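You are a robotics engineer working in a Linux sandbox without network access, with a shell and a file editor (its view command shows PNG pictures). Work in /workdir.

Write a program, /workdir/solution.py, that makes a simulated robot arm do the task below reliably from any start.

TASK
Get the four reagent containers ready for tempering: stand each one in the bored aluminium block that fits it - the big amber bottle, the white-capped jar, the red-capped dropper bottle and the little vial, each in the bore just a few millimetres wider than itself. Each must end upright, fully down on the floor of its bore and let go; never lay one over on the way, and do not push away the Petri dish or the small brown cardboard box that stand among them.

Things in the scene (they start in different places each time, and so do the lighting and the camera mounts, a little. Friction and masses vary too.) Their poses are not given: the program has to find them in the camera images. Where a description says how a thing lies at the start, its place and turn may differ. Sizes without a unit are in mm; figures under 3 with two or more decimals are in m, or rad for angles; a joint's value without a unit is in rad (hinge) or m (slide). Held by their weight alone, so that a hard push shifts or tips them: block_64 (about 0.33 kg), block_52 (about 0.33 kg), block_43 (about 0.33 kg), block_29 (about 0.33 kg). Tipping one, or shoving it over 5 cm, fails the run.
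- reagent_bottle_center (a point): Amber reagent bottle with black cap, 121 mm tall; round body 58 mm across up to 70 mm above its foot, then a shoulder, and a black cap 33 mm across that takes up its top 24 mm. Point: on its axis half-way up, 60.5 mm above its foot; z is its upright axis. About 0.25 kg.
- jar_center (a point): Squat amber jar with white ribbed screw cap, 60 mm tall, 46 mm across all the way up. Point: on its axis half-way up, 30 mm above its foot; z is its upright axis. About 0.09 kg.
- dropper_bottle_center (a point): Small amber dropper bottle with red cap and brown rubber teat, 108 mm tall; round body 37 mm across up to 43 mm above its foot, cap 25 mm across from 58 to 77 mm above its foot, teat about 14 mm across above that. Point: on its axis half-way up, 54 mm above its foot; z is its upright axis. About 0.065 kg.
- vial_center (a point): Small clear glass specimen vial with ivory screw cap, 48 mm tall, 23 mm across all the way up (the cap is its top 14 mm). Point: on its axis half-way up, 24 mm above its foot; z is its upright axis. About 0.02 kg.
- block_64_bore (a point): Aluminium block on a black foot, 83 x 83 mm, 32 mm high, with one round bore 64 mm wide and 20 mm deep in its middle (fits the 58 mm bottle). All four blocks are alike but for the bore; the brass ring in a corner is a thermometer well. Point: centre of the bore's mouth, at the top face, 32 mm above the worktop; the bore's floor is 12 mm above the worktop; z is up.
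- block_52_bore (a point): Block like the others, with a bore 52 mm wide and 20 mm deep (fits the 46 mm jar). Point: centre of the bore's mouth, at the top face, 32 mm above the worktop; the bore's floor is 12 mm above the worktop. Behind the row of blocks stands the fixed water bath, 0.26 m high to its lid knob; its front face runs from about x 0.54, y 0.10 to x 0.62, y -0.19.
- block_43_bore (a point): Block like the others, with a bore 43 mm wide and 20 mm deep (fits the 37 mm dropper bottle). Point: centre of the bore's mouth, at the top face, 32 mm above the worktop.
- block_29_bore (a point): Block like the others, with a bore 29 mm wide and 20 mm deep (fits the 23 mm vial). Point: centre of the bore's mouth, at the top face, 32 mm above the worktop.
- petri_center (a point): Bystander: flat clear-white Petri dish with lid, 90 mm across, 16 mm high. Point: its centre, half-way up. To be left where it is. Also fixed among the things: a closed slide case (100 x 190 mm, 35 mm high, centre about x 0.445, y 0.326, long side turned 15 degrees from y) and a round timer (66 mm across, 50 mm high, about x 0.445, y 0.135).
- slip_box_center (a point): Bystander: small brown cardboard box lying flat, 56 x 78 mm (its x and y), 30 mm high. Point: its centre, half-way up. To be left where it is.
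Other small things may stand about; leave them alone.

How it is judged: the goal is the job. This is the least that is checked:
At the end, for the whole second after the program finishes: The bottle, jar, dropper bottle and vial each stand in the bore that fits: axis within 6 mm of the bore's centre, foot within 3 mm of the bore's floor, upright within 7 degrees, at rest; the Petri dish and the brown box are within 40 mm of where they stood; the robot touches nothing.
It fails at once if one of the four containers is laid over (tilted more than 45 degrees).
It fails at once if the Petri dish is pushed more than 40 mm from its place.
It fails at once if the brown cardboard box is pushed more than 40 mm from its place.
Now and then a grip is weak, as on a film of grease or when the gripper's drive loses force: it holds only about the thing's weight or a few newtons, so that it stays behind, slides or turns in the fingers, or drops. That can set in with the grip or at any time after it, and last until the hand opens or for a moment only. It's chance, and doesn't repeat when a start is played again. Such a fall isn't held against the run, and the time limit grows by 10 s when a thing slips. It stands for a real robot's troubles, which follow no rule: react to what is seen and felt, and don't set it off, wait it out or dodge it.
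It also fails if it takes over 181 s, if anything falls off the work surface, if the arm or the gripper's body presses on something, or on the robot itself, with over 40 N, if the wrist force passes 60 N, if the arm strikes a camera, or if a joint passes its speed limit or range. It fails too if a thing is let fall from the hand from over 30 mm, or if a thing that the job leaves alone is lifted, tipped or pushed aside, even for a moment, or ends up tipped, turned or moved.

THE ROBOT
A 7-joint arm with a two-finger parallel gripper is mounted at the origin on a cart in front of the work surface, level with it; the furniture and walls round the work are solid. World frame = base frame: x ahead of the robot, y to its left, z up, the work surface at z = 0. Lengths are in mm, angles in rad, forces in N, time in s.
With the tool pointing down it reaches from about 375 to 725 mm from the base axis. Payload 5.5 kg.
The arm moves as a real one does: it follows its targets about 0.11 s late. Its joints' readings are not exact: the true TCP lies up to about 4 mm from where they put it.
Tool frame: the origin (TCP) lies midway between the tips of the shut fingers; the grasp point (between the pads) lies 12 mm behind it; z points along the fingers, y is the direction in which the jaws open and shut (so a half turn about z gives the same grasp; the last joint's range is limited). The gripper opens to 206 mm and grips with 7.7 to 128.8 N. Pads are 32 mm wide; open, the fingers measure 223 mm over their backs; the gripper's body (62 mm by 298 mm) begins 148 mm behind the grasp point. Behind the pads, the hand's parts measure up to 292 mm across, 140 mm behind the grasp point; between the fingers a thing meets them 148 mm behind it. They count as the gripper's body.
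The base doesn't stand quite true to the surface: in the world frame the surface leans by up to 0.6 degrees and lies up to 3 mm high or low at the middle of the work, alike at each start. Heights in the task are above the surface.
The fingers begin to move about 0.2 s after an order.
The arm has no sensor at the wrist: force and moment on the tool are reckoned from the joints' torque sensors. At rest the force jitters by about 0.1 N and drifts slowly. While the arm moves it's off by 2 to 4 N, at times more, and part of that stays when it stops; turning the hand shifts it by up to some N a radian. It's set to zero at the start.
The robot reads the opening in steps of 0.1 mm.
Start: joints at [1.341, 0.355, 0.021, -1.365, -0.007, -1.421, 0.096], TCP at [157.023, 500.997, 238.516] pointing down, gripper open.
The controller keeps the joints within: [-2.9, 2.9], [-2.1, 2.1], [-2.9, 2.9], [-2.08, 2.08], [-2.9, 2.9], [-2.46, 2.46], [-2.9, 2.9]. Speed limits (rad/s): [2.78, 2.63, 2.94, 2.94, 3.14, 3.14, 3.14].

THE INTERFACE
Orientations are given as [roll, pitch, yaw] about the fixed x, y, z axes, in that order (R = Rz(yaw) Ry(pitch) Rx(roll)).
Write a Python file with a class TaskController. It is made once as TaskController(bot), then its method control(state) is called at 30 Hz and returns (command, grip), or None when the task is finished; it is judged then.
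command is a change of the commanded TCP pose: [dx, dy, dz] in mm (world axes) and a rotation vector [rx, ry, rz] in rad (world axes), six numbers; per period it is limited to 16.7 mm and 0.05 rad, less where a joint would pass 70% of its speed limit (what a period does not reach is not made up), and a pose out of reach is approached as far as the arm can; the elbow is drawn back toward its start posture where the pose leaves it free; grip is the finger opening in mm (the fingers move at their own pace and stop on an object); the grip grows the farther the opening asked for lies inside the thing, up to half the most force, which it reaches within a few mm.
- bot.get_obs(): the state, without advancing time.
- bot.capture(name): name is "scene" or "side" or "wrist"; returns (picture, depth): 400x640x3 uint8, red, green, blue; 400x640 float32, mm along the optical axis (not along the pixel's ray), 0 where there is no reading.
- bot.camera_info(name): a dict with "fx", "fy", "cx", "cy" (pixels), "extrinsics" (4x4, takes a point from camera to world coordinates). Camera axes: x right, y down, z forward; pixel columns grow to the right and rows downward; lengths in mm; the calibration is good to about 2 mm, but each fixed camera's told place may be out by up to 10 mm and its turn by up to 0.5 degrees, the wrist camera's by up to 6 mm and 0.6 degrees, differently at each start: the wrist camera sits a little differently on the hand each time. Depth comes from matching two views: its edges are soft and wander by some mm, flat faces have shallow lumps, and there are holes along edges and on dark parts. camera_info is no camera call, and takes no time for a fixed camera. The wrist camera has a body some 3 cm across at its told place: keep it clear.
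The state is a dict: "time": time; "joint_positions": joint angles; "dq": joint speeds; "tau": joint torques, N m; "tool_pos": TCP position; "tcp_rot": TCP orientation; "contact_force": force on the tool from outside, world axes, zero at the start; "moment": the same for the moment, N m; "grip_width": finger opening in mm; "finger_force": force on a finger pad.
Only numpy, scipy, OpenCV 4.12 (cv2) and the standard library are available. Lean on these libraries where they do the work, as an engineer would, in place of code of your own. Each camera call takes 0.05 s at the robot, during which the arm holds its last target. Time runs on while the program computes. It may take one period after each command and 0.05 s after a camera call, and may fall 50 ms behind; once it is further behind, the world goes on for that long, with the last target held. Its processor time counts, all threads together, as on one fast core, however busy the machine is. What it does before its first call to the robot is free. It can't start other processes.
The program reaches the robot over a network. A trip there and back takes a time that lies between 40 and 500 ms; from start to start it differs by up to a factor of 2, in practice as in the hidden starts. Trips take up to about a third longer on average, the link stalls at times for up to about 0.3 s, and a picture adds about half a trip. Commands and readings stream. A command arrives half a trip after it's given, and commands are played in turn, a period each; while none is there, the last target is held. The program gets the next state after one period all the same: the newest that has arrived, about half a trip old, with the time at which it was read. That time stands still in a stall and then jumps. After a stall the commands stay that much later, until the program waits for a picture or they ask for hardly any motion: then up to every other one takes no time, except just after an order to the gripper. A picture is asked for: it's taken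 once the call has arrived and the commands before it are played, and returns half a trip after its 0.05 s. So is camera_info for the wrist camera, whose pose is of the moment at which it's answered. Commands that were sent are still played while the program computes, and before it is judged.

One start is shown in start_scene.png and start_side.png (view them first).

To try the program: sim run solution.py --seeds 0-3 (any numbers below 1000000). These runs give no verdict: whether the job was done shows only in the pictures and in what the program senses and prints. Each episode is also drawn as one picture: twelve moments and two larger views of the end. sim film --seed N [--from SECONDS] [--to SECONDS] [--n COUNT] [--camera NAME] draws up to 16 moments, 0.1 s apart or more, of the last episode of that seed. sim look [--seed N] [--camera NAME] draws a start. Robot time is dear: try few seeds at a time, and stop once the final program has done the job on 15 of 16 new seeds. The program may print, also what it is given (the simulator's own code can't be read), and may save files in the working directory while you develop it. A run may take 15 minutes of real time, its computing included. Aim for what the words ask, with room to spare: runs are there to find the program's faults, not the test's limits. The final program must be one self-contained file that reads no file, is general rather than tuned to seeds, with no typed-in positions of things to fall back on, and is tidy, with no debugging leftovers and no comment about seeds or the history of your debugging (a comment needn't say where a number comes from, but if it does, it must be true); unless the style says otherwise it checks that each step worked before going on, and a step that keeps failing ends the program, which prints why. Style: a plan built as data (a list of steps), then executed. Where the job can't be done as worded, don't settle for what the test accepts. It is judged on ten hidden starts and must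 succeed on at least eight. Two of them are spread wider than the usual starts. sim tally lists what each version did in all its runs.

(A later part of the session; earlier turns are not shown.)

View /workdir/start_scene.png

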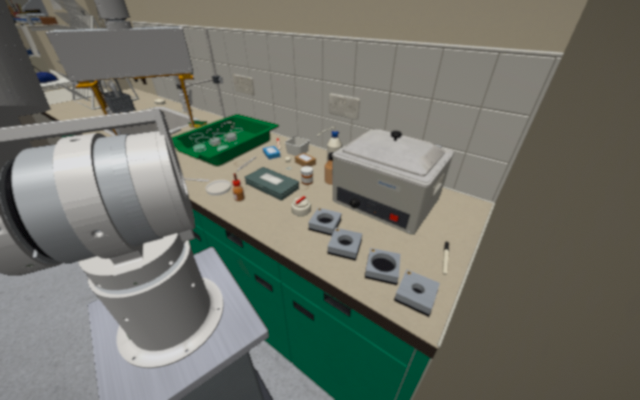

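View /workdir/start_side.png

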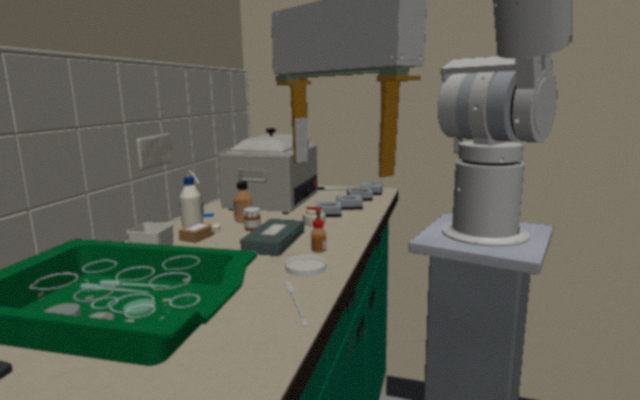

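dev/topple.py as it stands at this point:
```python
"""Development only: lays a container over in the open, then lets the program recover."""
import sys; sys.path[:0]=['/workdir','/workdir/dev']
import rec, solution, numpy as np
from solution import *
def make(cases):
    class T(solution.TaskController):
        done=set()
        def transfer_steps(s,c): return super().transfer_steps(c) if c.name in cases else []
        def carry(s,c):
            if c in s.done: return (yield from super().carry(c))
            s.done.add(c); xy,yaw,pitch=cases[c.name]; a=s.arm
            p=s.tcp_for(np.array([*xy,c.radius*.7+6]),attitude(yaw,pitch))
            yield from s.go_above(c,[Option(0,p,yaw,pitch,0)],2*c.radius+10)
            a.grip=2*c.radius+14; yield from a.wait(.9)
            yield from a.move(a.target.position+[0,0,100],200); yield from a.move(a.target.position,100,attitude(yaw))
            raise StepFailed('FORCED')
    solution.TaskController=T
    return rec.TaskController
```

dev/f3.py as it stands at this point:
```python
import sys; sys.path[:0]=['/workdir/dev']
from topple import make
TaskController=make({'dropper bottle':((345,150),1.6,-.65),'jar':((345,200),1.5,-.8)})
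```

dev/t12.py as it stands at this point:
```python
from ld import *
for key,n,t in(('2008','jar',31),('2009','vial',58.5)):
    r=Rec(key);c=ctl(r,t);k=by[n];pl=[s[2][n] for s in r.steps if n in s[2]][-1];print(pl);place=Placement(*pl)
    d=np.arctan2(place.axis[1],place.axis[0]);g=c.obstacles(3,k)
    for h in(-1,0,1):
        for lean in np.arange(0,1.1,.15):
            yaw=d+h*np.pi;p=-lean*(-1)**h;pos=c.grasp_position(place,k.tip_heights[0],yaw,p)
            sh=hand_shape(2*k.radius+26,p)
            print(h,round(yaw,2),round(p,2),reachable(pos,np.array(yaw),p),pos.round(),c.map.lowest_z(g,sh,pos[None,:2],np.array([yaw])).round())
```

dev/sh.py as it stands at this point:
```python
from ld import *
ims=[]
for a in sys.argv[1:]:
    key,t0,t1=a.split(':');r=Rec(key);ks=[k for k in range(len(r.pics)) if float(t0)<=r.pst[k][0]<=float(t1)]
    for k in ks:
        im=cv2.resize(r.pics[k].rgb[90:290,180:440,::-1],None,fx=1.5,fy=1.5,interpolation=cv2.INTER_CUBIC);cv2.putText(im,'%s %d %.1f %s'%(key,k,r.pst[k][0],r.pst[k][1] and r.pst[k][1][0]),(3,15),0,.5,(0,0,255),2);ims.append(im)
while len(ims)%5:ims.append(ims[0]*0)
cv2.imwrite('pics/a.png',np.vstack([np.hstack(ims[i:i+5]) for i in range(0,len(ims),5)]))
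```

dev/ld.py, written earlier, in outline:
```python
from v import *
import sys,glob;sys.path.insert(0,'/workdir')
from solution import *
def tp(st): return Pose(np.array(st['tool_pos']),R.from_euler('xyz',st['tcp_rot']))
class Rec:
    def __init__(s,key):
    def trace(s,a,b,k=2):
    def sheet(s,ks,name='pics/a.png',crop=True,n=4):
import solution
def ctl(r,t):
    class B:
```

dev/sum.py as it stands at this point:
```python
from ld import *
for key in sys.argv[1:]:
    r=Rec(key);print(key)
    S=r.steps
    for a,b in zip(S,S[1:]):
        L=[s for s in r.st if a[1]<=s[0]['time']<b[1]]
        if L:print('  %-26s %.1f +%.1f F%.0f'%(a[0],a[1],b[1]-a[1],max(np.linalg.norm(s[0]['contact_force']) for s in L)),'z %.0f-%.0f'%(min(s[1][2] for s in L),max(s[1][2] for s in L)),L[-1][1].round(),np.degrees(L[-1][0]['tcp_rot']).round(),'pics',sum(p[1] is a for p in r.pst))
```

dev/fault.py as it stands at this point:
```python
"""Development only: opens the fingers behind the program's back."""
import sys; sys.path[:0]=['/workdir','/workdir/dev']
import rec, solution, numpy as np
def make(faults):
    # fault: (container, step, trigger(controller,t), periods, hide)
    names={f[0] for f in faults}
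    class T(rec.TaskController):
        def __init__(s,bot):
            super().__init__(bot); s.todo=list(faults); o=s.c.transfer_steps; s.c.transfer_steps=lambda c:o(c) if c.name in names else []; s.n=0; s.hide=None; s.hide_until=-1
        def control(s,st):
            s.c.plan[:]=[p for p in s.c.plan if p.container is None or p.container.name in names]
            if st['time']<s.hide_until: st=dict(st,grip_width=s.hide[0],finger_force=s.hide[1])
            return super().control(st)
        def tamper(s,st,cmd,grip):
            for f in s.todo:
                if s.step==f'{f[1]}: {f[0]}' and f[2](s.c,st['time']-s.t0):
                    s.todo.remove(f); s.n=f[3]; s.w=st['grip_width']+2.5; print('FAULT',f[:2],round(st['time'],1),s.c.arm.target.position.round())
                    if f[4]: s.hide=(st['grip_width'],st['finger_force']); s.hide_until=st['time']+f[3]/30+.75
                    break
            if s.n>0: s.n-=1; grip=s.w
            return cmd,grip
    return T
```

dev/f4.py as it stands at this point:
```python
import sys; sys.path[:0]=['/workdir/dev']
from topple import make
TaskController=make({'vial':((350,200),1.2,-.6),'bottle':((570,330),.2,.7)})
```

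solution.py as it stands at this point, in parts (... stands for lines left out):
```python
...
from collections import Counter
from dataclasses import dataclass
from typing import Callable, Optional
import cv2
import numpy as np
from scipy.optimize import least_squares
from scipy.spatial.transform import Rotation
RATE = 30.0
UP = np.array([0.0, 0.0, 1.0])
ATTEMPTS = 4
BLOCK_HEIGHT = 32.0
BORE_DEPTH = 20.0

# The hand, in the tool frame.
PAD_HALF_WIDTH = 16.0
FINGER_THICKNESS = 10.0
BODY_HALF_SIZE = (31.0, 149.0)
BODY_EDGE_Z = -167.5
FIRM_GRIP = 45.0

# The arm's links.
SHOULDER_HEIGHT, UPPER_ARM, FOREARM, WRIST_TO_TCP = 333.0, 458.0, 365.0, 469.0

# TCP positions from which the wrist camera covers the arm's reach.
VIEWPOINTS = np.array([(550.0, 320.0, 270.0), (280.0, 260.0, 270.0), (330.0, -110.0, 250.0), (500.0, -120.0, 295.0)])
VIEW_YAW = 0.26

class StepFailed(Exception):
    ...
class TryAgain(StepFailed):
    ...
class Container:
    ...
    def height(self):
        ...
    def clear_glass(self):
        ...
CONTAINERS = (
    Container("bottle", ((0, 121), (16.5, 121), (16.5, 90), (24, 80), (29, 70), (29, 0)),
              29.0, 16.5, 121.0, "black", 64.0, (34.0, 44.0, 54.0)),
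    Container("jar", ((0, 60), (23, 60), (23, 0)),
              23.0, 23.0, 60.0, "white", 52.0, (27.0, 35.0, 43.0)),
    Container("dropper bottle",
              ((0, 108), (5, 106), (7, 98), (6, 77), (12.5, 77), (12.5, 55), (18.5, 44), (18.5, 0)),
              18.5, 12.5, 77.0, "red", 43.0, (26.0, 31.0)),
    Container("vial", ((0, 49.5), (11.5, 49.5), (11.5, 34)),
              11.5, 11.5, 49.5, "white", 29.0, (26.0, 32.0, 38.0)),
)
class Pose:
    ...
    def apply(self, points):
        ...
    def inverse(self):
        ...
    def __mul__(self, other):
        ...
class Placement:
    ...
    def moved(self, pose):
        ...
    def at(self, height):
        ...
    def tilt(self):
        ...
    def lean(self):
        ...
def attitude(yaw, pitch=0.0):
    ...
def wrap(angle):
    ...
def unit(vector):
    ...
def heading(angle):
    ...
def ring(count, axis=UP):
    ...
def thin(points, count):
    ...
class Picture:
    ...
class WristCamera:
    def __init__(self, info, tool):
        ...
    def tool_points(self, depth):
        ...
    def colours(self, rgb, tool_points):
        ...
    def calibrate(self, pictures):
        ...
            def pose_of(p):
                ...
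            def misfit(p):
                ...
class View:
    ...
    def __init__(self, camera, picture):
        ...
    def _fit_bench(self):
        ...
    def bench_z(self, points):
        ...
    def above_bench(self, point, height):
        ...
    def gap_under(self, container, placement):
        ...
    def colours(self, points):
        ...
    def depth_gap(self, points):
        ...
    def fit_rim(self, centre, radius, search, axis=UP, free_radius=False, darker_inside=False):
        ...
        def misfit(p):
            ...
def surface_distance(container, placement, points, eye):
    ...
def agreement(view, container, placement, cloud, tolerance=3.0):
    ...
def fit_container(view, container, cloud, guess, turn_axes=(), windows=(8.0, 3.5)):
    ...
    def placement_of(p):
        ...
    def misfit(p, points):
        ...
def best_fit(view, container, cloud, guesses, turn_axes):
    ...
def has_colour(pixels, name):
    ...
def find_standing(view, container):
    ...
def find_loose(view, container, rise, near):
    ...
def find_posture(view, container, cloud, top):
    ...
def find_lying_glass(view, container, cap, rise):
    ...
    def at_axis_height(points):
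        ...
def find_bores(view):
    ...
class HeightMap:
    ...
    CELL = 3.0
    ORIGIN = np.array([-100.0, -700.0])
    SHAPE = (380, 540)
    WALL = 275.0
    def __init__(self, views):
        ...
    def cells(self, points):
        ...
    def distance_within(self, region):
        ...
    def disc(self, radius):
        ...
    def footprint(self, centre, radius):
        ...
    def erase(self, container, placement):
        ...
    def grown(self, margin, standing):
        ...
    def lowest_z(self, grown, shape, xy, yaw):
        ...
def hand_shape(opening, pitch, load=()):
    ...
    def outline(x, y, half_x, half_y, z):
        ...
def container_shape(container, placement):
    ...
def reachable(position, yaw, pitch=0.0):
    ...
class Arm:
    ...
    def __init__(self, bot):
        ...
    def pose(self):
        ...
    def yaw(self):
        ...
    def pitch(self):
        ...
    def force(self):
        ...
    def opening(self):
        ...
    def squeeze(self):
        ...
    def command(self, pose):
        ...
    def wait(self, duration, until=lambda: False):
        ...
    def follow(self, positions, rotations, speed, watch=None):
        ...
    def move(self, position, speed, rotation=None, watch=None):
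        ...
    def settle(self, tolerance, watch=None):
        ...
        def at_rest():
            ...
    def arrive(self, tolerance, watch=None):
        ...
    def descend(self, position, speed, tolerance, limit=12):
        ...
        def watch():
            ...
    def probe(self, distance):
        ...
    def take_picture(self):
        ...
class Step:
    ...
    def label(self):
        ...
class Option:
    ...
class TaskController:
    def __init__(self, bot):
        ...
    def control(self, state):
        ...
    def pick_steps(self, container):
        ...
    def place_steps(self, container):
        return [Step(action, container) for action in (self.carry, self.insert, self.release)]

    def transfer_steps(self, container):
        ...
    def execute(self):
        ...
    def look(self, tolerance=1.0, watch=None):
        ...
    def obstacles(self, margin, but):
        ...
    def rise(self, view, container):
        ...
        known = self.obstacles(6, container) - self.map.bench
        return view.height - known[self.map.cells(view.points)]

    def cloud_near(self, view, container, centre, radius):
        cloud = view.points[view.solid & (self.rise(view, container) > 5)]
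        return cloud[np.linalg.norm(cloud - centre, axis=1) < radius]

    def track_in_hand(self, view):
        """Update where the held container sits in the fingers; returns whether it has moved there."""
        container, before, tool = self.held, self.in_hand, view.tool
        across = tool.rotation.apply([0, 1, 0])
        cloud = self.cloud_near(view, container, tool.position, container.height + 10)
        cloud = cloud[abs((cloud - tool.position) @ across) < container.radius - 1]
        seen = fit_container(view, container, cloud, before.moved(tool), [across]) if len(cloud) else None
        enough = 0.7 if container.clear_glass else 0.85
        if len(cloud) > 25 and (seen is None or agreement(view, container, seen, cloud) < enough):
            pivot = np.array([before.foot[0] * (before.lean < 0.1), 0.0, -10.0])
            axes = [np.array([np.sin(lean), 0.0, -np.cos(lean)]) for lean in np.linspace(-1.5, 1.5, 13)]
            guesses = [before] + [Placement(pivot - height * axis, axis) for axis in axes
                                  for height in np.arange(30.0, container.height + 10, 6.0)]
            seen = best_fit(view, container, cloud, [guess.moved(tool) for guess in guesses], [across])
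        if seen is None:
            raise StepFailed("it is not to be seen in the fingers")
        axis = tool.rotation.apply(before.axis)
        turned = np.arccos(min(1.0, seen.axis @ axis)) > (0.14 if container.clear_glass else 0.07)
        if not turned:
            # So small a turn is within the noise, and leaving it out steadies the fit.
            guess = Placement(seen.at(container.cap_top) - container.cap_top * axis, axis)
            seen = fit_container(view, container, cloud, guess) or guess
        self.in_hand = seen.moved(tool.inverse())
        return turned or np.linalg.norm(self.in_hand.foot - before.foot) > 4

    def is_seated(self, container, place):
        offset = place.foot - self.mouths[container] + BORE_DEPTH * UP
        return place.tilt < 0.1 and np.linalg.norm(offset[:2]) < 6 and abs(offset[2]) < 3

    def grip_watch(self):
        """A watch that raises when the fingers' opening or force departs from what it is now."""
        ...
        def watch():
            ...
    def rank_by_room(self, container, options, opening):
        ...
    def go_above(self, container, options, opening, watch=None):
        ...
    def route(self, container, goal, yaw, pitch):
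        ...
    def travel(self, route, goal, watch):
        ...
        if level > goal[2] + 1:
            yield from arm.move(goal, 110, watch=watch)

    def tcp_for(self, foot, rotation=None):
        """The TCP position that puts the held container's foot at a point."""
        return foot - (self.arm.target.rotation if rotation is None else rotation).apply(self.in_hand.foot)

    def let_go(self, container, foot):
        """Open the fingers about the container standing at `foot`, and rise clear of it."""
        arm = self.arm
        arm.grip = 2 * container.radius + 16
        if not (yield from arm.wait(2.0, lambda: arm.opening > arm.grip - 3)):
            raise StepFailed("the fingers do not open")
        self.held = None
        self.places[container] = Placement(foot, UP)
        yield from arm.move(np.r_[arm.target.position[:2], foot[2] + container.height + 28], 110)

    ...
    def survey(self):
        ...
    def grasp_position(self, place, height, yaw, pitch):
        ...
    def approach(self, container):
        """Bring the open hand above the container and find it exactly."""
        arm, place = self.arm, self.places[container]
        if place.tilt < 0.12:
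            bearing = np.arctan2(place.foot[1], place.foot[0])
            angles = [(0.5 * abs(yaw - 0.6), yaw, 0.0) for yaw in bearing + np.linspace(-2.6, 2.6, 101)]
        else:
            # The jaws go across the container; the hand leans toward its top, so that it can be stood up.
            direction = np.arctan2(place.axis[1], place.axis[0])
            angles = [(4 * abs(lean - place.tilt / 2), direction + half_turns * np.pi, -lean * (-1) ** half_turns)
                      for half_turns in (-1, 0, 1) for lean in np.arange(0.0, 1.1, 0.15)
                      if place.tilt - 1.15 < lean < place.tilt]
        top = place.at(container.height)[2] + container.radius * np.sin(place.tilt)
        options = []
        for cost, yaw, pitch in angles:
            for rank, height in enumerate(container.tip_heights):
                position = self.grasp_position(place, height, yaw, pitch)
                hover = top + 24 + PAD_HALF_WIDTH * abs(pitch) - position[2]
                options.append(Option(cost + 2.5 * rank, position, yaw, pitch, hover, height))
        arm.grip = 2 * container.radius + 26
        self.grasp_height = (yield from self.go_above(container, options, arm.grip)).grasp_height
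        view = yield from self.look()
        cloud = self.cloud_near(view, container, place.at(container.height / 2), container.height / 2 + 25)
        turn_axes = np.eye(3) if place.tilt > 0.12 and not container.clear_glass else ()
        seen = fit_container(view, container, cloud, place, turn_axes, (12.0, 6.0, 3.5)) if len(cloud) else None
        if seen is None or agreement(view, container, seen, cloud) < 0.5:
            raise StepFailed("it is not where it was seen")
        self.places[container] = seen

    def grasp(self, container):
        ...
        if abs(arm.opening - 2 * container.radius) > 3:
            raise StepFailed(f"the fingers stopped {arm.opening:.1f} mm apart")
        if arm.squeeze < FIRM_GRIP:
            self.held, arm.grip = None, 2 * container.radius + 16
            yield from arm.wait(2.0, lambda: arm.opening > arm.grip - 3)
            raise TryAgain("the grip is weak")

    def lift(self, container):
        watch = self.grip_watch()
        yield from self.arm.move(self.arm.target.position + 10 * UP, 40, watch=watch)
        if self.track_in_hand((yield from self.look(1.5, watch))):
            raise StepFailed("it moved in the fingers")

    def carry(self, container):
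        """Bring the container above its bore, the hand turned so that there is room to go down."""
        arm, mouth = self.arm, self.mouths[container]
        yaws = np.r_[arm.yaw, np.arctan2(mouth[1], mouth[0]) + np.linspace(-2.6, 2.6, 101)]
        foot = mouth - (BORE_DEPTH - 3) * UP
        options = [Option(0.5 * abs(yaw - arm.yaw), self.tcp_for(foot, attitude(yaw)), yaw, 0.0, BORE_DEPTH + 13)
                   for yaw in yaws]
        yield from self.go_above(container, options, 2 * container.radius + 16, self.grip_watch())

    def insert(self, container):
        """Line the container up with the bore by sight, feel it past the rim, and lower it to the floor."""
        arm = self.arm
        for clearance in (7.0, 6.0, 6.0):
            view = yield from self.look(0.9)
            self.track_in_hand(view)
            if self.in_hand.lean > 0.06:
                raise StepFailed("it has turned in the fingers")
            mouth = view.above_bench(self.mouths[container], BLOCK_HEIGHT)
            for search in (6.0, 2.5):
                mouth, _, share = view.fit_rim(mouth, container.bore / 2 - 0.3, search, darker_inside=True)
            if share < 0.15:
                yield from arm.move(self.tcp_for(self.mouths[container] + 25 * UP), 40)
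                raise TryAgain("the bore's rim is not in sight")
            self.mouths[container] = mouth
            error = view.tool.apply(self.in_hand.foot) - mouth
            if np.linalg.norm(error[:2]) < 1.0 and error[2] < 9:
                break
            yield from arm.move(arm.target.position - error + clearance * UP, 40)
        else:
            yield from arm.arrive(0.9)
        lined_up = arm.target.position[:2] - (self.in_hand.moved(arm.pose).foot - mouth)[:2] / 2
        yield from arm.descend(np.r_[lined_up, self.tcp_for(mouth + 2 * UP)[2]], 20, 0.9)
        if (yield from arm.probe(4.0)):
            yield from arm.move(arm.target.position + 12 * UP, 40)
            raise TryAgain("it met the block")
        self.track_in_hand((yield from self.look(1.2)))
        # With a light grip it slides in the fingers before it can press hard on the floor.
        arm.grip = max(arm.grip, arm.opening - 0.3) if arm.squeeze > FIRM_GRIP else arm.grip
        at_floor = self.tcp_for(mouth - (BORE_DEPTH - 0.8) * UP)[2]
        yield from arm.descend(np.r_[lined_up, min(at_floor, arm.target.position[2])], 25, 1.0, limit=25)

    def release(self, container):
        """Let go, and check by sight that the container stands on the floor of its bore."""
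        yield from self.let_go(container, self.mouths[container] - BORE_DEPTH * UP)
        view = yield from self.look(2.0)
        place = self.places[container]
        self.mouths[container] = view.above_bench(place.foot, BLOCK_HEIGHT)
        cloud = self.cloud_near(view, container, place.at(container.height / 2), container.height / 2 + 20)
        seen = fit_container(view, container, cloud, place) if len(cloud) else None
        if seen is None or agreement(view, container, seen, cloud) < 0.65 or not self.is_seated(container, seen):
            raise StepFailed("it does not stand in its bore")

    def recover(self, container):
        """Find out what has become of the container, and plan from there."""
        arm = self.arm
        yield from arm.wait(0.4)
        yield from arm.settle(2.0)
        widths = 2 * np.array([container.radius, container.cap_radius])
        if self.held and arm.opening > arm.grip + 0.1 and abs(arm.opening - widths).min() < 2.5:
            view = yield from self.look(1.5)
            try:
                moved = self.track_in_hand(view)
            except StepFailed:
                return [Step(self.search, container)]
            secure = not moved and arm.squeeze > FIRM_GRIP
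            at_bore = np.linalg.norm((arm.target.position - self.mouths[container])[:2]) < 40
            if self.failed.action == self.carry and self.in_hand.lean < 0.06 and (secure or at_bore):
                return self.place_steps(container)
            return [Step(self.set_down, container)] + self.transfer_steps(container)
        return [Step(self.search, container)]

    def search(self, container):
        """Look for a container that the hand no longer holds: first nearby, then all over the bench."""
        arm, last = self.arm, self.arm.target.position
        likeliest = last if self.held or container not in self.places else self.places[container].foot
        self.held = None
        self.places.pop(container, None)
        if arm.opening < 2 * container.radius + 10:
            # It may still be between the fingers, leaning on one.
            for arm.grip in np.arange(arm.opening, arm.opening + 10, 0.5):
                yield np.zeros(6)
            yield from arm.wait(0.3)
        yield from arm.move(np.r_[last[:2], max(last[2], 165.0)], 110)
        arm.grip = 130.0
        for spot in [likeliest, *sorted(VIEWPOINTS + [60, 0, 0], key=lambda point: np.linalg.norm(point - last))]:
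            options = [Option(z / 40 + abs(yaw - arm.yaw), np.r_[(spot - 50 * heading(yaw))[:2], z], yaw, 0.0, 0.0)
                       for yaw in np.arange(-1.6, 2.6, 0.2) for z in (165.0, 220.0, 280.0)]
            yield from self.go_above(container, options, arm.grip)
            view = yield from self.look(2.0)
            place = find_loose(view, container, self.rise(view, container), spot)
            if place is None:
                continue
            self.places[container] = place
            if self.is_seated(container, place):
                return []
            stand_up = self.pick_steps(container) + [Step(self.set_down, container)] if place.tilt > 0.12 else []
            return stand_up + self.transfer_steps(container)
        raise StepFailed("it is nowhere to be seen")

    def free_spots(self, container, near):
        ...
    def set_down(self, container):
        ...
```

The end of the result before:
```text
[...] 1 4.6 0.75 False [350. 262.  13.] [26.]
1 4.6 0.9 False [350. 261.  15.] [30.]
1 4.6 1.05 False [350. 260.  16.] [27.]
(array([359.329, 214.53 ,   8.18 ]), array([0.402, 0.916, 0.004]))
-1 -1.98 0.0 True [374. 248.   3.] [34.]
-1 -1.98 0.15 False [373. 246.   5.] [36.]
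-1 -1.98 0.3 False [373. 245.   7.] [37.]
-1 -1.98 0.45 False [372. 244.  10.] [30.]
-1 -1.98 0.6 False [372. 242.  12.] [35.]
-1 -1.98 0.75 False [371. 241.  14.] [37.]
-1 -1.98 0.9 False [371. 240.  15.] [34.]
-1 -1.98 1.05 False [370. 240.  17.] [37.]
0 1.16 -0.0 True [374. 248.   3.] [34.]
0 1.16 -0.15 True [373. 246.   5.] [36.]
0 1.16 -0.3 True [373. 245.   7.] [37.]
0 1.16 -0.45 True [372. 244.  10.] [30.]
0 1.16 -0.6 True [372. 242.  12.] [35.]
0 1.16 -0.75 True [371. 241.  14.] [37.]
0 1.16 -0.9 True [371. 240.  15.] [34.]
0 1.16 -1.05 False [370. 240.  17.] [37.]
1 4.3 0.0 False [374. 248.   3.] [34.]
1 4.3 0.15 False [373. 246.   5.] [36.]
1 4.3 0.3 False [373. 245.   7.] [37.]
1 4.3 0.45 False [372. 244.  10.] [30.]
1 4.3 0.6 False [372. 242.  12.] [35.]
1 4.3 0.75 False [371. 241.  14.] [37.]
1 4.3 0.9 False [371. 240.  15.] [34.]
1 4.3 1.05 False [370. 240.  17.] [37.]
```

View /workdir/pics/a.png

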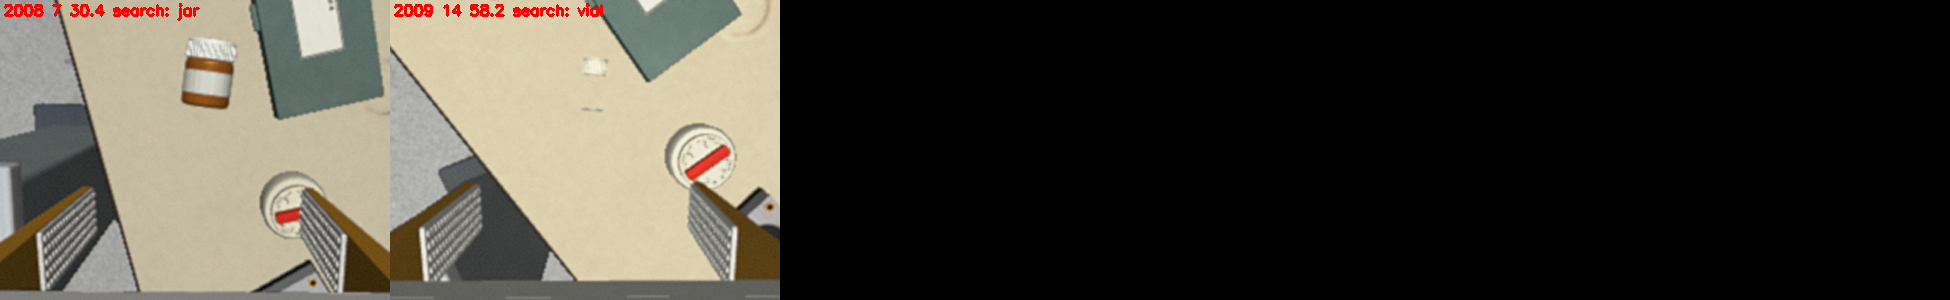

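```bash
cd /workdir; python3 - <<'E'
s=open('solution.py').read()
def rep(a,b):
    global s
    assert s.count(a)==1,a
    s=s.replace(a,b)
rep("""        arm.grip = 2 * container.radius + 26
""","""        wide, narrow = 2 * container.radius + 26, 2 * container.radius + 12
        arm.grip = wide if self.rank_by_room(container, options, wide) else narrow
""")
open('solution.py','w').write(s)
E
cat > dev/f3.py <<'E'
import sys; sys.path[:0]=['/workdir/dev']
from topple import make
TaskController=make({'vial':((560,350),1.7,-.6),'jar':((570,330),1.2,.8)})
E
cat > dev/f4.py <<'E'
import sys; sys.path[:0]=['/workdir/dev']
from topple import make
TaskController=make({'bottle':((580,260),1.9,-.7),'dropper bottle':((570,380),1.4,.6)})
E
sim run dev/f3.py --seeds 2 & sim run dev/f4.py --seeds 4; wait
```

```text
seed 4: ran (39.86 s, 2.87 s of it while the program computed)
  peaks (forces smoothed over 0.04 s; joint_speed as a share of its limit): {'wrist_N': 3.04, 'joint_speed': 0.36}
  printed:
    REC /workdir/data/r220733_2101.pkl
    27.5 s: step 'carry: bottle' failed: FORCED
    30.7 s: step 'approach: bottle' failed: there is no room for the hand
    33.5 s: step 'approach: bottle' failed: there is no room for the hand
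    35.6 s: step 'approach: bottle' failed: there is no room for the hand
    37.9 s: step 'approach: bottle' failed: there is no room for the hand
    Giving up: step 'approach: bottle' keeps failing.
seed 4 drawn, picture: /workdir/pics/film_23_4.png
1 run
seed 2: ran (63.48 s, 1.4 s of it while the program computed)
  peaks (forces smoothed over 0.04 s; joint_speed as a share of its limit): {'wrist_N': 8.66, 'joint_speed': 0.36}
  printed:
    REC /workdir/data/r220733_2098.pkl
    18.4 s: step 'carry: jar' failed: there is no room for the hand
    44.0 s: step 'grasp: vial' failed: the grip is weak
    46.5 s: step 'carry: vial' failed: there is no room for the hand
    62.1 s: all four containers stand in their bores
seed 2 drawn, picture: /workdir/pics/film_22_2.png
1 run
```

```bash
cd /workdir; sed -i "s/for key,n,t in.*/for key,n,t in(('2101','bottle',31),):/" dev/t12.py; python3 dev/t12.py; python3 dev/sh.py 2101:28:31;  python3 - <<'E'
import sys;sys.path.insert(0,'dev')
from ld import *
r=Rec('2098');c=ctl(r,18.3);k=by['jar'];g=c.obstacles(3,k)
for yaw,p in((1.2,.8),):
  pos=np.array([570,330,40.]);sh=hand_shape(56,p);print(reachable(pos,np.array(yaw),p),c.map.lowest_z(g,sh,pos[None,:2],np.array([yaw])))
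r.trace(43,46.5,4)
E
```

View /workdir/pics/a.png

```text
(array([556.583, 302.183,  28.85 ]), array([-0.405,  0.914, -0.012]))
-1 -1.15 0.0 True [539. 342.  18.] [37.]
-1 -1.15 0.15 True [539. 341.  18.] [39.]
-1 -1.15 0.3 True [540. 340.  19.] [41.]
-1 -1.15 0.45 True [541. 338.  19.] [45.]
-1 -1.15 0.6 True [541. 337.  20.] [45.]
-1 -1.15 0.75 False [542. 336.  21.] [47.]
-1 -1.15 0.9 False [542. 335.  22.] [49.]
-1 -1.15 1.05 False [542. 334.  23.] [50.]
0 1.99 -0.0 True [539. 342.  18.] [37.]
0 1.99 -0.15 True [539. 341.  18.] [39.]
0 1.99 -0.3 True [540. 340.  19.] [41.]
0 1.99 -0.45 True [541. 338.  19.] [45.]
0 1.99 -0.6 True [541. 337.  20.] [45.]
0 1.99 -0.75 True [542. 336.  21.] [47.]
0 1.99 -0.9 True [542. 335.  22.] [49.]
0 1.99 -1.05 False [542. 334.  23.] [50.]
1 5.13 0.0 False [539. 342.  18.] [37.]
1 5.13 0.15 False [539. 341.  18.] [39.]
1 5.13 0.3 False [540. 340.  19.] [41.]
1 5.13 0.45 False [541. 338.  19.] [45.]
1 5.13 0.6 False [541. 337.  20.] [45.]
1 5.13 0.75 False [542. 336.  21.] [47.]
1 5.13 0.9 False [542. 335.  22.] [49.]
1 5.13 1.05 False [542. 334.  23.] [50.]
True [84.353]
43.02 [324.7 365.4  23.4] [-1.  -1.1 -0.2] [ 0.6 -0.7  1.7] g 17.0 49.0 0.0 grasp: vial
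43.15 [324.7 365.4  23.4] [-0.8 -0.9 -0.3] [ 0.4 -0.9  1.4] g 15.0 40.3 0.0 grasp: vial
43.29 [324.7 365.4  23.4] [0.1 0.2 0.2] [ 0.1 -1.5  0.2] g 15.0 23.0 30.6 grasp: vial
43.42 [324.7 365.4  23.4] [0.3 0.6 0.4] [ 0.3 -1.4  0.2] g 15.0 22.6 64.4 grasp: vial
43.56 [324.7 365.4  23.4] [0.4 0.6 0.3] [ 0.2 -1.4  0.3] g 39.0 23.1 10.1 grasp: vial
43.69 [324.7 365.4  23.4] [0.5 0.8 0.4] [ 0.1 -1.3  0.3] g 39.0 23.1 9.7 grasp: vial
43.83 [324.7 365.4  23.4] [0.6 0.9 0.4] [ 0.3 -1.4  0.8] g 39.0 23.4 0.0 grasp: vial
43.96 [324.7 365.4  23.4] [0.6 1.  0.4] [ 0.2 -1.5  0.6] g 39.0 37.4 0.0 grasp: vial
44.09 [324.7 365.4  23.4] [0.7 1.1 0.4] [ 0.4 -1.6  0.5] g 39.0 38.9 0.0 grasp: vial
44.23 [324.7 365.4  23.4] [0.7 1.1 0.4] [ 0.2 -1.6  0.5] g 39.0 38.9 0.0 grasp: vial
44.36 [324.7 365.4  23.4] [0.4 0.7 0.4] [ 0.3 -1.4  0.4] g 39.0 38.9 0.0 grasp: vial
44.49 [324.7 365.4  23.4] [0.3 0.5 0.4] [ 0.3 -1.4  0.7] g 39.0 38.9 0.0 grasp: vial
44.62 [324.7 365.4  23.4] [0.2 0.5 0.4] [ 0.2 -1.2  0.6] g 27.0 38.9 0.0 grasp: vial
44.76 [324.7 365.4  23.4] [0.2 0.4 0.4] [ 0.3 -1.2  0.6] g 19.0 38.9 0.0 grasp: vial
44.89 [324.7 365.4  23.4] [0.2 0.4 0.4] [ 0.3 -1.2  0.6] g 15.0 35.0 0.0 grasp: vial
45.02 [324.7 365.4  23.4] [0.2 0.4 0.4] [ 0.4 -1.2  0.5] g 15.0 24.5 0.0 grasp: vial
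45.16 [324.7 365.4  23.4] [0.2 0.4 0.4] [ 0.3 -1.1  0.5] g 15.0 22.5 64.4 grasp: vial
45.28 [324.7 365.4  23.4] [0.2 0.4 0.4] [ 0.3 -1.1  0.6] g 15.0 22.5 64.4 lift: vial
45.42 [324.7 365.4  23.8] [ 0.2  0.4 -0. ] [ 0.4 -1.1  0.6] g 15.0 22.5 64.4 lift: vial
45.56 [324.7 365.4  26. ] [ 0.1  0.3 -2.2] [ 0.4 -1.1  0.3] g 15.0 22.5 64.4 lift: vial
45.69 [324.7 365.4  29.8] [-0.2 -0.1 -5.6] [ 0.4 -1.3 -0.1] g 15.0 22.5 64.4 lift: vial
45.83 [324.7 365.4  32.6] [-0.8 -1.1 -7.3] [ 0.7 -0.6 -0.8] g 15.0 22.5 64.4 lift: vial
45.96 [324.7 365.4  33.3] [-0.6 -0.8 -4.4] [ 0.4 -0.6 -1. ] g 15.0 22.5 64.4 lift: vial
46.08 [324.7 365.4  33.4] [ 0.2  0.3 -0.7] [ 0.9 -1.7 -0.9] g 15.0 22.5 64.4 lift: vial
46.22 [324.7 365.4  33.4] [0.2 0.5 0.4] [ 0.7 -1.3 -1.3] g 15.0 22.5 64.4 lift: vial
```

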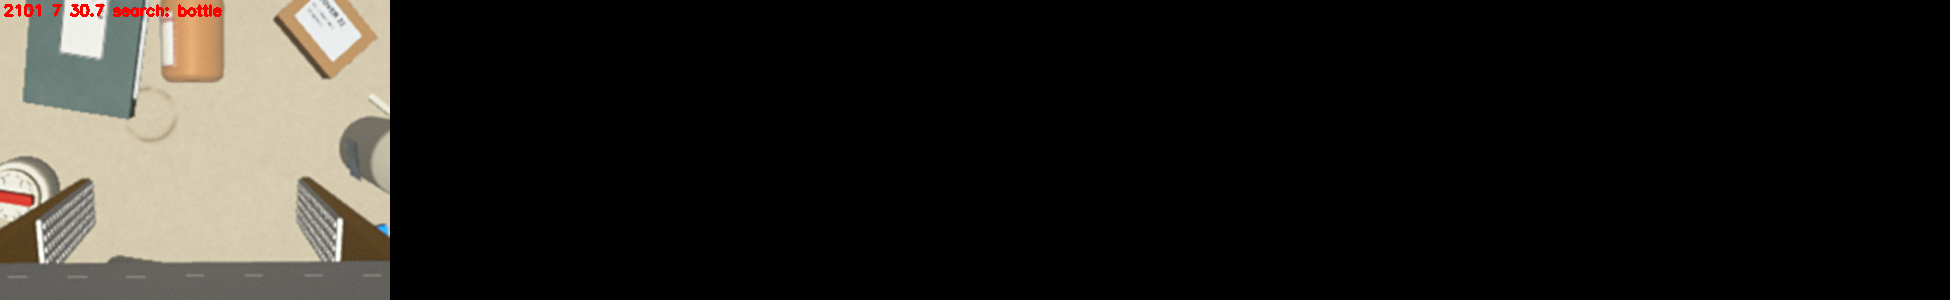

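```bash
cd /workdir; cat > dev/t13.py <<'E'
from ld import *
r=Rec('2098');c=ctl(r,12);c.places={}
cache={};o=c.obstacles;c.obstacles=lambda m,b:cache.setdefault(m,None) if cache.get(m) is not None else cache.__setitem__(m,o(m,b)) or cache[m]
import functools;hs=solution.hand_shape;solution.hand_shape=functools.lru_cache(None)(lambda a,b,l=():hs(a,b))
for k in (CONTAINERS[2],CONTAINERS[3]):
  g=c.obstacles(3,k)-c.map.bench;print(k.name)
  for x in range(660,300,-40):
    row=''
    for y in range(500,-300,-40):
        n=ok=0
        for d in np.arange(12)*np.pi/6-np.pi+.01:
            ax=heading(d);pl=Placement(np.array([x,y,k.radius-3])-ax*k.height/2,ax)
            if max(g[c.map.cells(pl.at(h))] for h in np.linspace(0,k.height,6))>3 or c.map.inland[c.map.cells(pl.foot)]<10:continue
            n+=1
            opts=[Option(0,c.grasp_position(pl,k.tip_heights[0],d+h*np.pi,-l*(-1)**h),d+h*np.pi,-l*(-1)**h,0) for h in(-1,0,1) for l in(.45,.6,.75,.9)]
            ok+=bool(c.rank_by_room(k,opts,2*k.radius+12))
        row+=' %2d/%-2d'%(ok,n) if n else '   .  '
    print(x,row)
E
OMP_NUM_THREADS=1 python3 dev/t13.py
```

```text
dropper bottle
660    .     .     .     .    0/4   3/10  2/12  2/12  0/4    .     .     .     .     .     .     .     .     .    0/6    .  
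620    .    0/2   0/4   0/6   5/12  4/12  1/12  2/10  0/8    .     .     .     .     .     .     .     .     .    0/4   0/2 
580   0/2   4/6   4/10  5/10  3/12  3/12  4/10  1/10  2/10  0/4    .     .     .     .     .     .    0/4   0/6   0/12  0/6 
540   0/6   6/12  7/12  6/8   2/4   0/4   0/4   2/8   3/10  0/8   0/2   0/2   0/2   0/4   0/4   0/6   2/10  0/8   0/8   0/4 
500   7/10  3/8   0/4    .     .     .     .    0/2   1/8   0/6   0/2   0/2    .     .     .     .     .    0/2    .     .  
460   2/6   0/4    .     .     .     .     .     .    0/4    .    0/2    .     .     .     .     .     .     .     .     .  
420   1/4   0/4    .     .     .     .     .     .    0/4    .     .    0/2    .     .     .     .     .     .     .     .  
380   7/8   0/6    .     .     .     .    0/4   2/8   3/8   2/8   3/6   2/8   0/4   1/2   0/4   0/4   0/2   0/3   0/4   0/2 
340  11/12  6/8   0/4   0/6   2/4   5/8   8/12  7/12  7/12  7/12  7/12  7/12  4/10  2/7   3/8   3/8   2/6   1/5   0/4   0/4 
vial
660    .     .     .     .    2/12  4/12  2/12  1/12  2/12   .     .     .     .     .     .     .     .     .    0/12   .  
620   0/2   0/4   0/2   1/8   5/12  4/12  2/12  2/12  2/12  0/2    .     .     .     .     .     .     .     .    0/12  0/4 
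580   0/4   5/12  5/12  5/12  2/10  3/12  2/12  0/8   3/12  0/6    .     .     .     .     .    0/2   0/6   0/12  0/12  0/12
540   1/6   6/12  7/12  7/12  4/12  0/12  0/6   2/8   3/12  2/10  0/2   0/2   0/2   0/4   0/12  0/12  1/12  0/12  0/12  0/12
500   5/12  3/12  0/4   0/2    .     .     .    0/4   3/12  0/8   0/12  0/4    .     .    0/2    .    0/6   0/4    .    0/2 
460   6/12  0/6    .     .     .     .     .    0/4   0/4    .    0/2    .     .     .     .     .     .     .     .     .  
420   0/6   1/6    .     .     .     .     .     .    0/6    .    0/2   0/2    .    0/2    .     .     .     .     .     .  
380   6/10  4/12   .     .     .    0/4   1/6   3/12  5/12  1/10  2/12  2/12  0/6   0/8   0/6   0/6   2/12  0/6   0/8   0/8 
340   8/12 10/12  1/12  0/8   7/12  8/12  8/12  7/12  7/12  7/12  8/12  7/12  6/12  4/10  7/12  4/8   1/7   1/6   0/4    .
```

```bash
cd /workdir; cat > dev/f3.py <<'E'
import sys; sys.path[:0]=['/workdir/dev']
from topple import make
TaskController=make({'vial':((340,150),1.6,-.6),'dropper bottle':((340,130),1.65,-.65)})
E
sim run dev/f3.py --seeds 3
```

```text
seed 3: ran (143.96 s, 4.06 s of it while the program computed)
  peaks (forces smoothed over 0.04 s; joint_speed as a share of its limit): {'wrist_N': 16.26, 'joint_speed': 0.7}
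  printed:
    REC /workdir/data/r220869_2215.pkl
    26.6 s: step 'carry: dropper bottle' failed: FORCED
    96.7 s: step 'carry: vial' failed: FORCED
    142.6 s: all four containers stand in their bores
seed 3 drawn, picture: /workdir/pics/film_24_3.png
1 run
```

```bash
cd /workdir; python3 dev/sum.py 2215; sim film --seed 3 --from 27 --to 60 --n 16 --camera side; python3 dev/sh.py 2215:27:60 2215:97:128
```

View /workdir/pics/a.png

View /workdir/pics/film_24_3.png

```text
2215
  survey                     0.0 +10.0 F5 z 238-295 [ 500. -120.  295.] [-180.   -0.   15.] pics 4
  approach: dropper bottle   10.0 +4.0 F5 z 128-295 [318. 361. 128.] [180.  -0.  34.] pics 1
  grasp: dropper bottle      14.0 +3.7 F3 z 23-128 [317. 360.  23.] [-180.   -0.   34.] pics 0
  lift: dropper bottle       17.8 +1.1 F4 z 23-33 [317. 360.  33.] [-180.   -0.   34.] pics 1
  carry: dropper bottle      18.8 +7.7 F5 z 33-140 [339. 145. 140.] [180.   1.  94.] pics 0
  recover: dropper bottle    26.6 +0.6 F2 z 140-140 [339. 145. 140.] [180.  -0.  95.] pics 0
  search: dropper bottle     27.2 +2.2 F4 z 140-165 [340.  95. 165.] [-180.   -0.   92.] pics 1
  approach: dropper bottle   29.4 +4.2 F7 z 68-165 [337. 190.  68.] [-180.   43.   92.] pics 1
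  grasp: dropper bottle      33.6 +5.0 F2 z 13-68 [338. 187.  13.] [-180.   43.   92.] pics 0
  lift: dropper bottle       38.6 +1.1 F3 z 13-23 [338. 187.  23.] [180.  43.  92.] pics 1
  set down: dropper bottle   39.6 +11.9 F17 z 23-136 [318. 281. 136.] [180. -49. 109.] pics 1
  approach: dropper bottle   51.6 +4.1 F4 z 132-138 [318. 278. 132.] [-180.   -1.   65.] pics 1
  grasp: dropper bottle      55.6 +3.8 F2 z 23-132 [317. 276.  23.] [-180.   -1.   65.] pics 0
  lift: dropper bottle       59.5 +1.1 F4 z 23-33 [317. 276.  33.] [-180.   -1.   65.] pics 1
  carry: dropper bottle      60.5 +6.7 F5 z 33-70 [ 433. -313.   66.] [-180.   -1.   93.] pics 0
  insert: dropper bottle     67.3 +7.3 F3 z 32-66 [ 434. -313.   32.] [-180.   -0.   93.] pics 3
  release: dropper bottle    74.5 +2.5 F4 z 32-142 [ 434. -313.  142.] [-180.   -1.   93.] pics 1
  approach: vial             77.0 +5.6 F4 z 73-142 [485. 484.  73.] [-180.   -1.   36.] pics 1
  grasp: vial                82.6 +3.3 F2 z 24-73 [486. 483.  24.] [-180.   -1.   36.] pics 0
  lift: vial                 85.9 +1.2 F3 z 24-34 [486. 483.  34.] [-180.   -1.   36.] pics 1
  carry: vial                87.1 +9.7 F5 z 34-135 [340. 165. 135.] [-180.    2.   92.] pics 0
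  recover: vial              96.7 +0.6 F2 z 135-135 [340. 165. 135.] [-180.   -1.   92.] pics 0
  search: vial               97.3 +1.8 F5 z 135-165 [341. 115. 165.] [-180.   -0.   92.] pics 1
  approach: vial             99.1 +3.3 F3 z 56-165 [344. 197.  56.] [-179.   42.   88.] pics 1
  grasp: vial                102.5 +4.2 F2 z 13-56 [344. 194.  13.] [-179.   42.   88.] pics 0
  lift: vial                 106.7 +1.1 F4 z 13-23 [344. 194.  23.] [-180.   42.   88.] pics 1
  set down: vial             107.8 +13.1 F11 z 23-91 [340. 246.  76.] [180. -48. -32.] pics 1
  approach: vial             120.9 +3.5 F4 z 72-78 [343. 244.  72.] [-180.   -1.  -74.] pics 1
  grasp: vial                124.5 +3.1 F5 z 23-72 [341. 246.  23.] [-180.   -1.  -74.] pics 0
  lift: vial                 127.6 +1.0 F4 z 23-33 [341. 246.  33.] [-180.   -0.  -74.] pics 1
  carry: vial                128.6 +5.0 F5 z 33-70 [472. -75.  68.] [-180.   -1. -143.] pics 0
  insert: vial               133.6 +6.9 F3 z 33-68 [471. -78.  33.] [-180.   -1. -143.] pics 3
  release: vial              140.5 +1.9 F4 z 33-85 [471. -78.  85.] [-180.   -1. -143.] pics 1
picture: /workdir/pics/part_0_3.png
```

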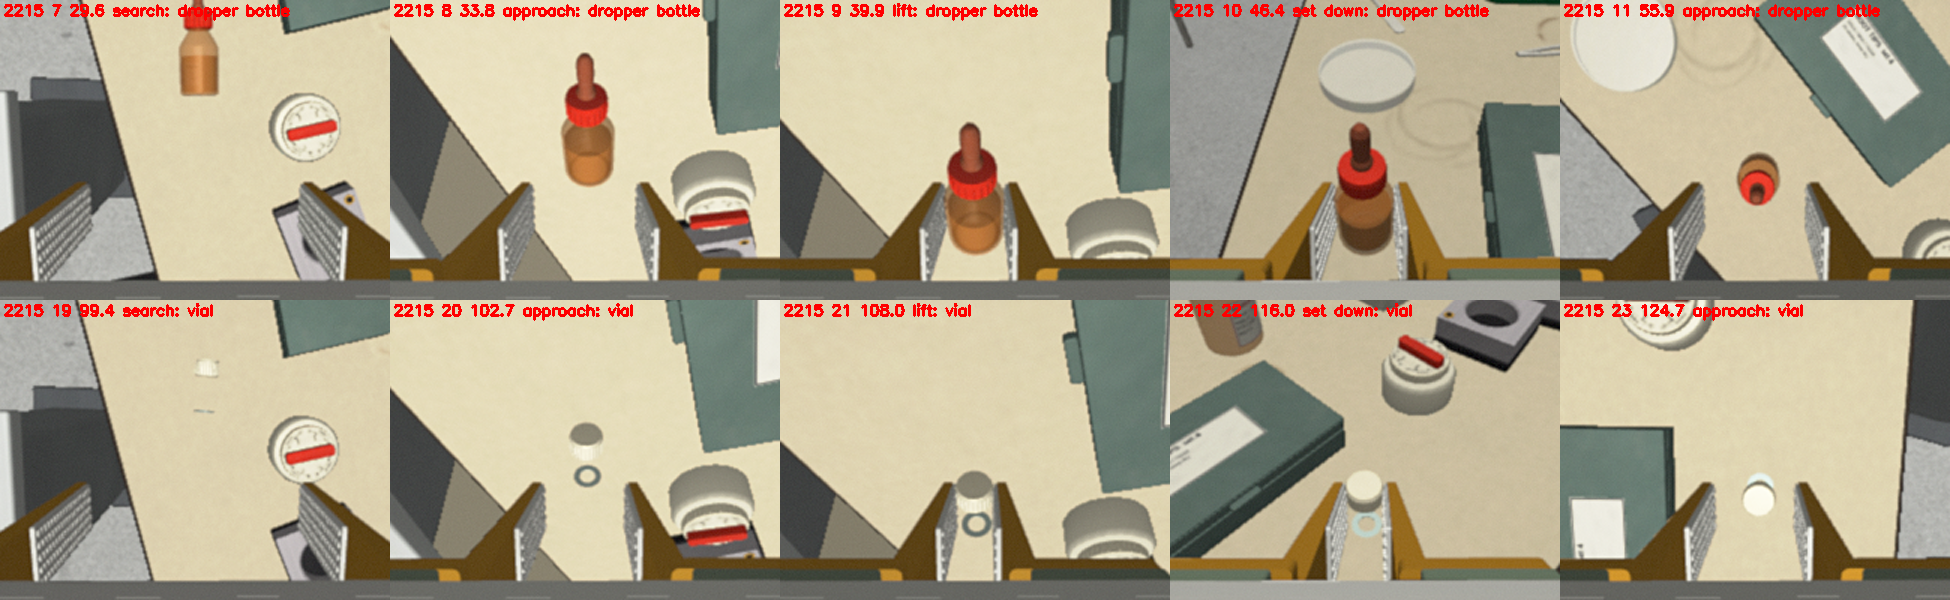

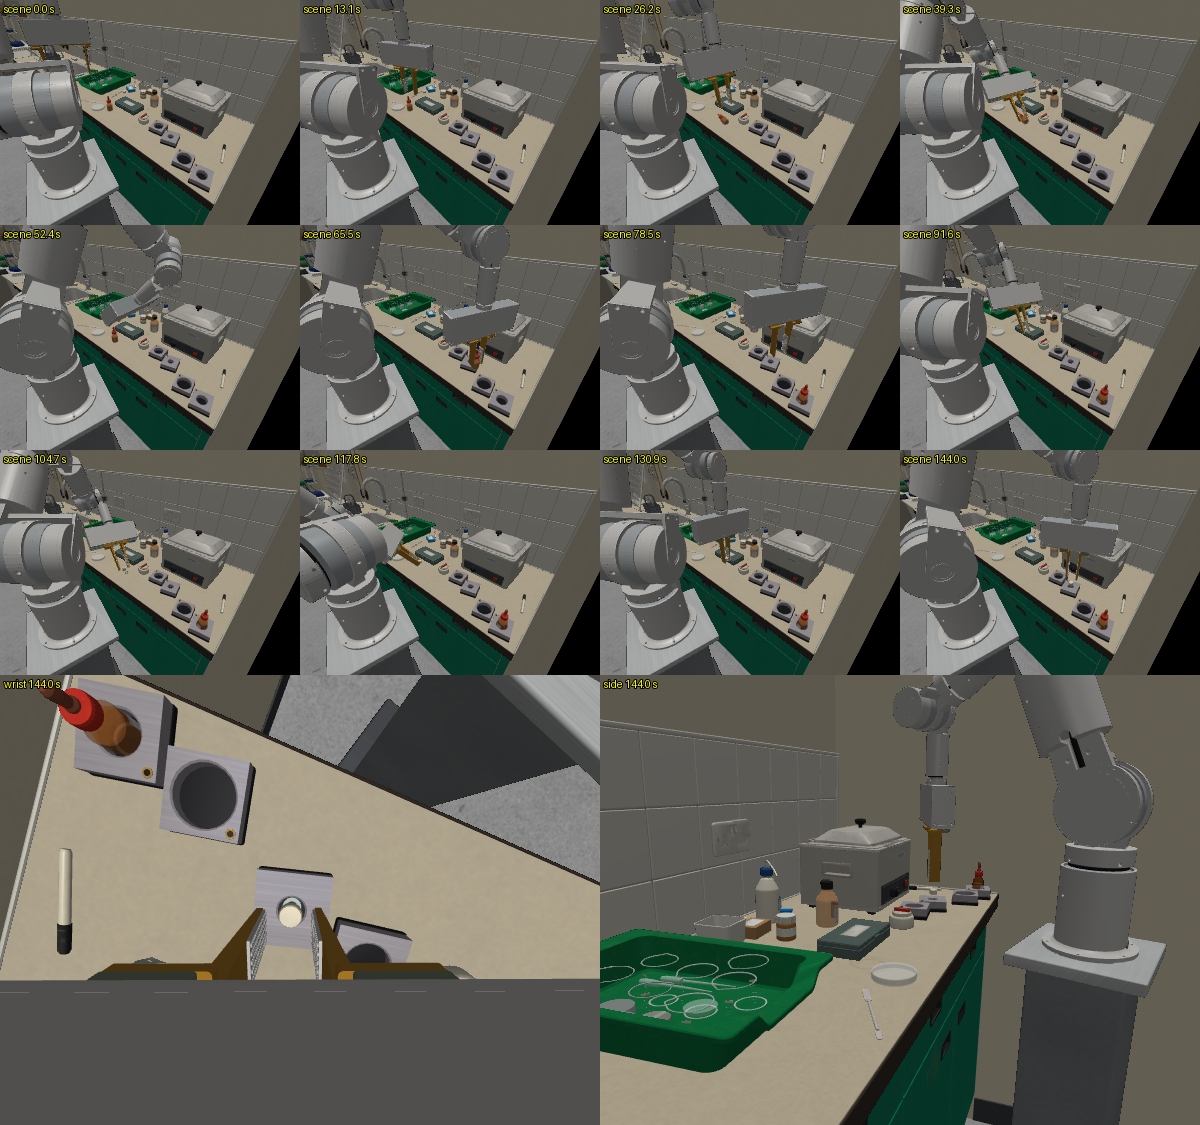

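```bash
cd /workdir; python3 - <<'E'
s=open('solution.py').read()
def rep(a,b):
    global s
    assert s.count(a)==1,a
    s=s.replace(a,b)
def block(a,b,new):
    global s
    i=s.index(a);j=s.index(b,i) if b else len(s)
    s=s[:i]+new+s[j:]
block("    def insert(","    def release(",'''    def line_up(self, container):
        """Centre the container on the bore by sight, and feel it in past the rim."""
        arm = self.arm
        for _ in range(3):
            view = yield from self.look(0.9)
            self.track_in_hand(view)
            if self.in_hand.lean > UPRIGHT_IN_HAND:
                raise StepFailed("it has turned in the fingers")
            mouth, foot = view.above_bench(self.mouths[container], BLOCK_HEIGHT), view.tool.apply(self.in_hand.foot)
            if foot[2] < mouth[2] - 4:
                return  # it has slid into the bore
            for search in (6.0, 2.5):
                mouth, _, share = view.fit_rim(mouth, container.bore / 2 - 0.3, search, darker_inside=True)
            if share < 0.15:
                yield from arm.move(self.tcp_for(self.mouths[container] + 25 * UP), 40)
                raise TryAgain("the bore's rim is not in sight")
            self.mouths[container] = mouth
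            centred = arm.target.position + mouth - foot
            if np.linalg.norm((mouth - foot)[:2]) < 1.0 and foot[2] < mouth[2] + 9:
                break
            yield from arm.move(centred + 7 * UP, 40)
        yield from arm.descend(centred + (2 + self.rim_dip()) * UP, 20, 0.9)
        if (yield from arm.probe(4.0)):
            yield from arm.move(arm.target.position + 12 * UP, 40)
            raise TryAgain("it met the block")

    def lower(self, container):
        """Lower the container to the floor of the bore."""
        arm = self.arm
        view = yield from self.look(1.2)
        self.track_in_hand(view)
        gap = view.gap_under(container, self.in_hand.moved(view.tool)) - (BLOCK_HEIGHT - BORE_DEPTH)
        if arm.squeeze > FIRM_GRIP:
            # With a light grip it slides in the fingers before it can press hard on anything.
            arm.grip = arm.opening - 0.3
        yield from arm.descend(arm.target.position - max(gap - 0.8, 0.0) * UP, 25, 1.0, limit=25)

''')
rep("(self.carry, self.insert, self.release)","(self.carry, self.line_up, self.lower, self.release)")
rep("""    def let_go(""",'''    def rim_dip(self):
        """How far the lowest edge of the held container lies below the centre of its foot."""
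        return self.held.radius * np.sin(self.in_hand.moved(self.arm.target).tilt)

    def let_go(''')
rep("FIRM_GRIP = 45.0\n","FIRM_GRIP = 45.0\nUPRIGHT_IN_HAND = 0.06  # the most that a container may lean in the fingers and still go into its bore\n")
rep("self.in_hand.lean < 0.06 and","self.in_hand.lean < UPRIGHT_IN_HAND and")
rep('''    def track_in_hand(self, view):
        """Update where the held container sits in the fingers; returns whether it has moved there."""
''','''    def track_in_hand(self, view):
        """Update where the held container sits in the fingers; returns whether it has moved there."""
        if not self.holding():
            raise StepFailed("it is no longer in the fingers")
''')
rep('''    def is_seated(''','''    def holding(self):
        """Whether the fingers press on something as wide as the held container's body or cap."""
        if self.held is None or self.arm.opening < self.arm.grip + 0.1:
            return False
        return min(abs(self.arm.opening - 2 * radius) for radius in (self.held.radius, self.held.cap_radius)) < 2.5

    def is_seated(''')
rep("""        widths = 2 * np.array([container.radius, container.cap_radius])
        if self.held and arm.opening > arm.grip + 0.1 and abs(arm.opening - widths).min() < 2.5:
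""","""        if self.holding():
""")
rep("""            stand_up = self.pick_steps(container) + [Step(self.set_down, container)] if place.tilt > 0.12 else []
            return stand_up + self.transfer_steps(container)
""","""            return self.transfer_steps(container)
""")
rep("""            raise StepFailed("it moved in the fingers")
""","""            raise StepFailed("it moved in the fingers")
        if self.in_hand.lean > UPRIGHT_IN_HAND:
            return [Step(self.set_down, container)] + self.pick_steps(container)
        return []
""")
rep("""    def lift(self, container):
""",'''    def lift(self, container):
        """Lift a little and check that the container came along. One taken aslant is stood up and taken anew."""
''')
rep("""            angles = [(0.5 * abs(yaw - 0.6), yaw, 0.0) for yaw in bearing + np.linspace(-2.6, 2.6, 101)]
""","""            yaws = bearing + np.linspace(-2.6, 2.6, 101)
            angles = [(0.5 * abs(yaw - 0.6), yaw, 0.0) for yaw in yaws]
            angles += [(30.0, yaw, pitch) for yaw in yaws[::4] for pitch in (-0.25, 0.25)]  # as a last resort
""")
open('solution.py','w').write(s)
E
cat > dev/f5.py <<'E'
import sys,pickle; sys.path[:0]=['/workdir/dev']
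from fault import make
B=make([('dropper bottle','lower',lambda c,t:t>0.3,8,True),('jar','line up',lambda c,t:t>1.0,3,True),('bottle','line up',lambda c,t:t>1.2,20,False)])
class TaskController(B):
    def __init__(s,bot): super().__init__(bot); s.b=bot; s.got=False
    def control(s,st):
        if s.step and s.step.startswith('release') and not s.got:
            s.got=True; pickle.dump([(*s.b.capture(c),s.b.camera_info(c),st) for c in('scene','side')],open('/workdir/data/wall.dat','wb'))
        return super().control(st)
E
sim run dev/f5.py --seeds 8
```

```text
seed 8: ran (114.89 s, 3.13 s of it while the program computed)
  peaks (forces smoothed over 0.04 s; joint_speed as a share of its limit): {'wrist_N': 40.08, 'joint_speed': 0.37}
  printed:
    REC /workdir/data/r221175_2297.pkl
    FAULT ('jar', 'line up') 27.3 [ 478. -303.   64.]
    FAULT ('bottle', 'line up') 49.3 [ 413. -208.   71.]
    FAULT ('dropper bottle', 'lower') 73.9 [441.  26.  51.]
    75.4 s: step 'lower: dropper bottle' failed: the hand met something on the way down
    89.5 s: step 'lift: dropper bottle' failed: the grip gave way
    113.5 s: all four containers stand in their bores
seed 8 drawn, picture: /workdir/pics/film_25_8.png
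1 run
```

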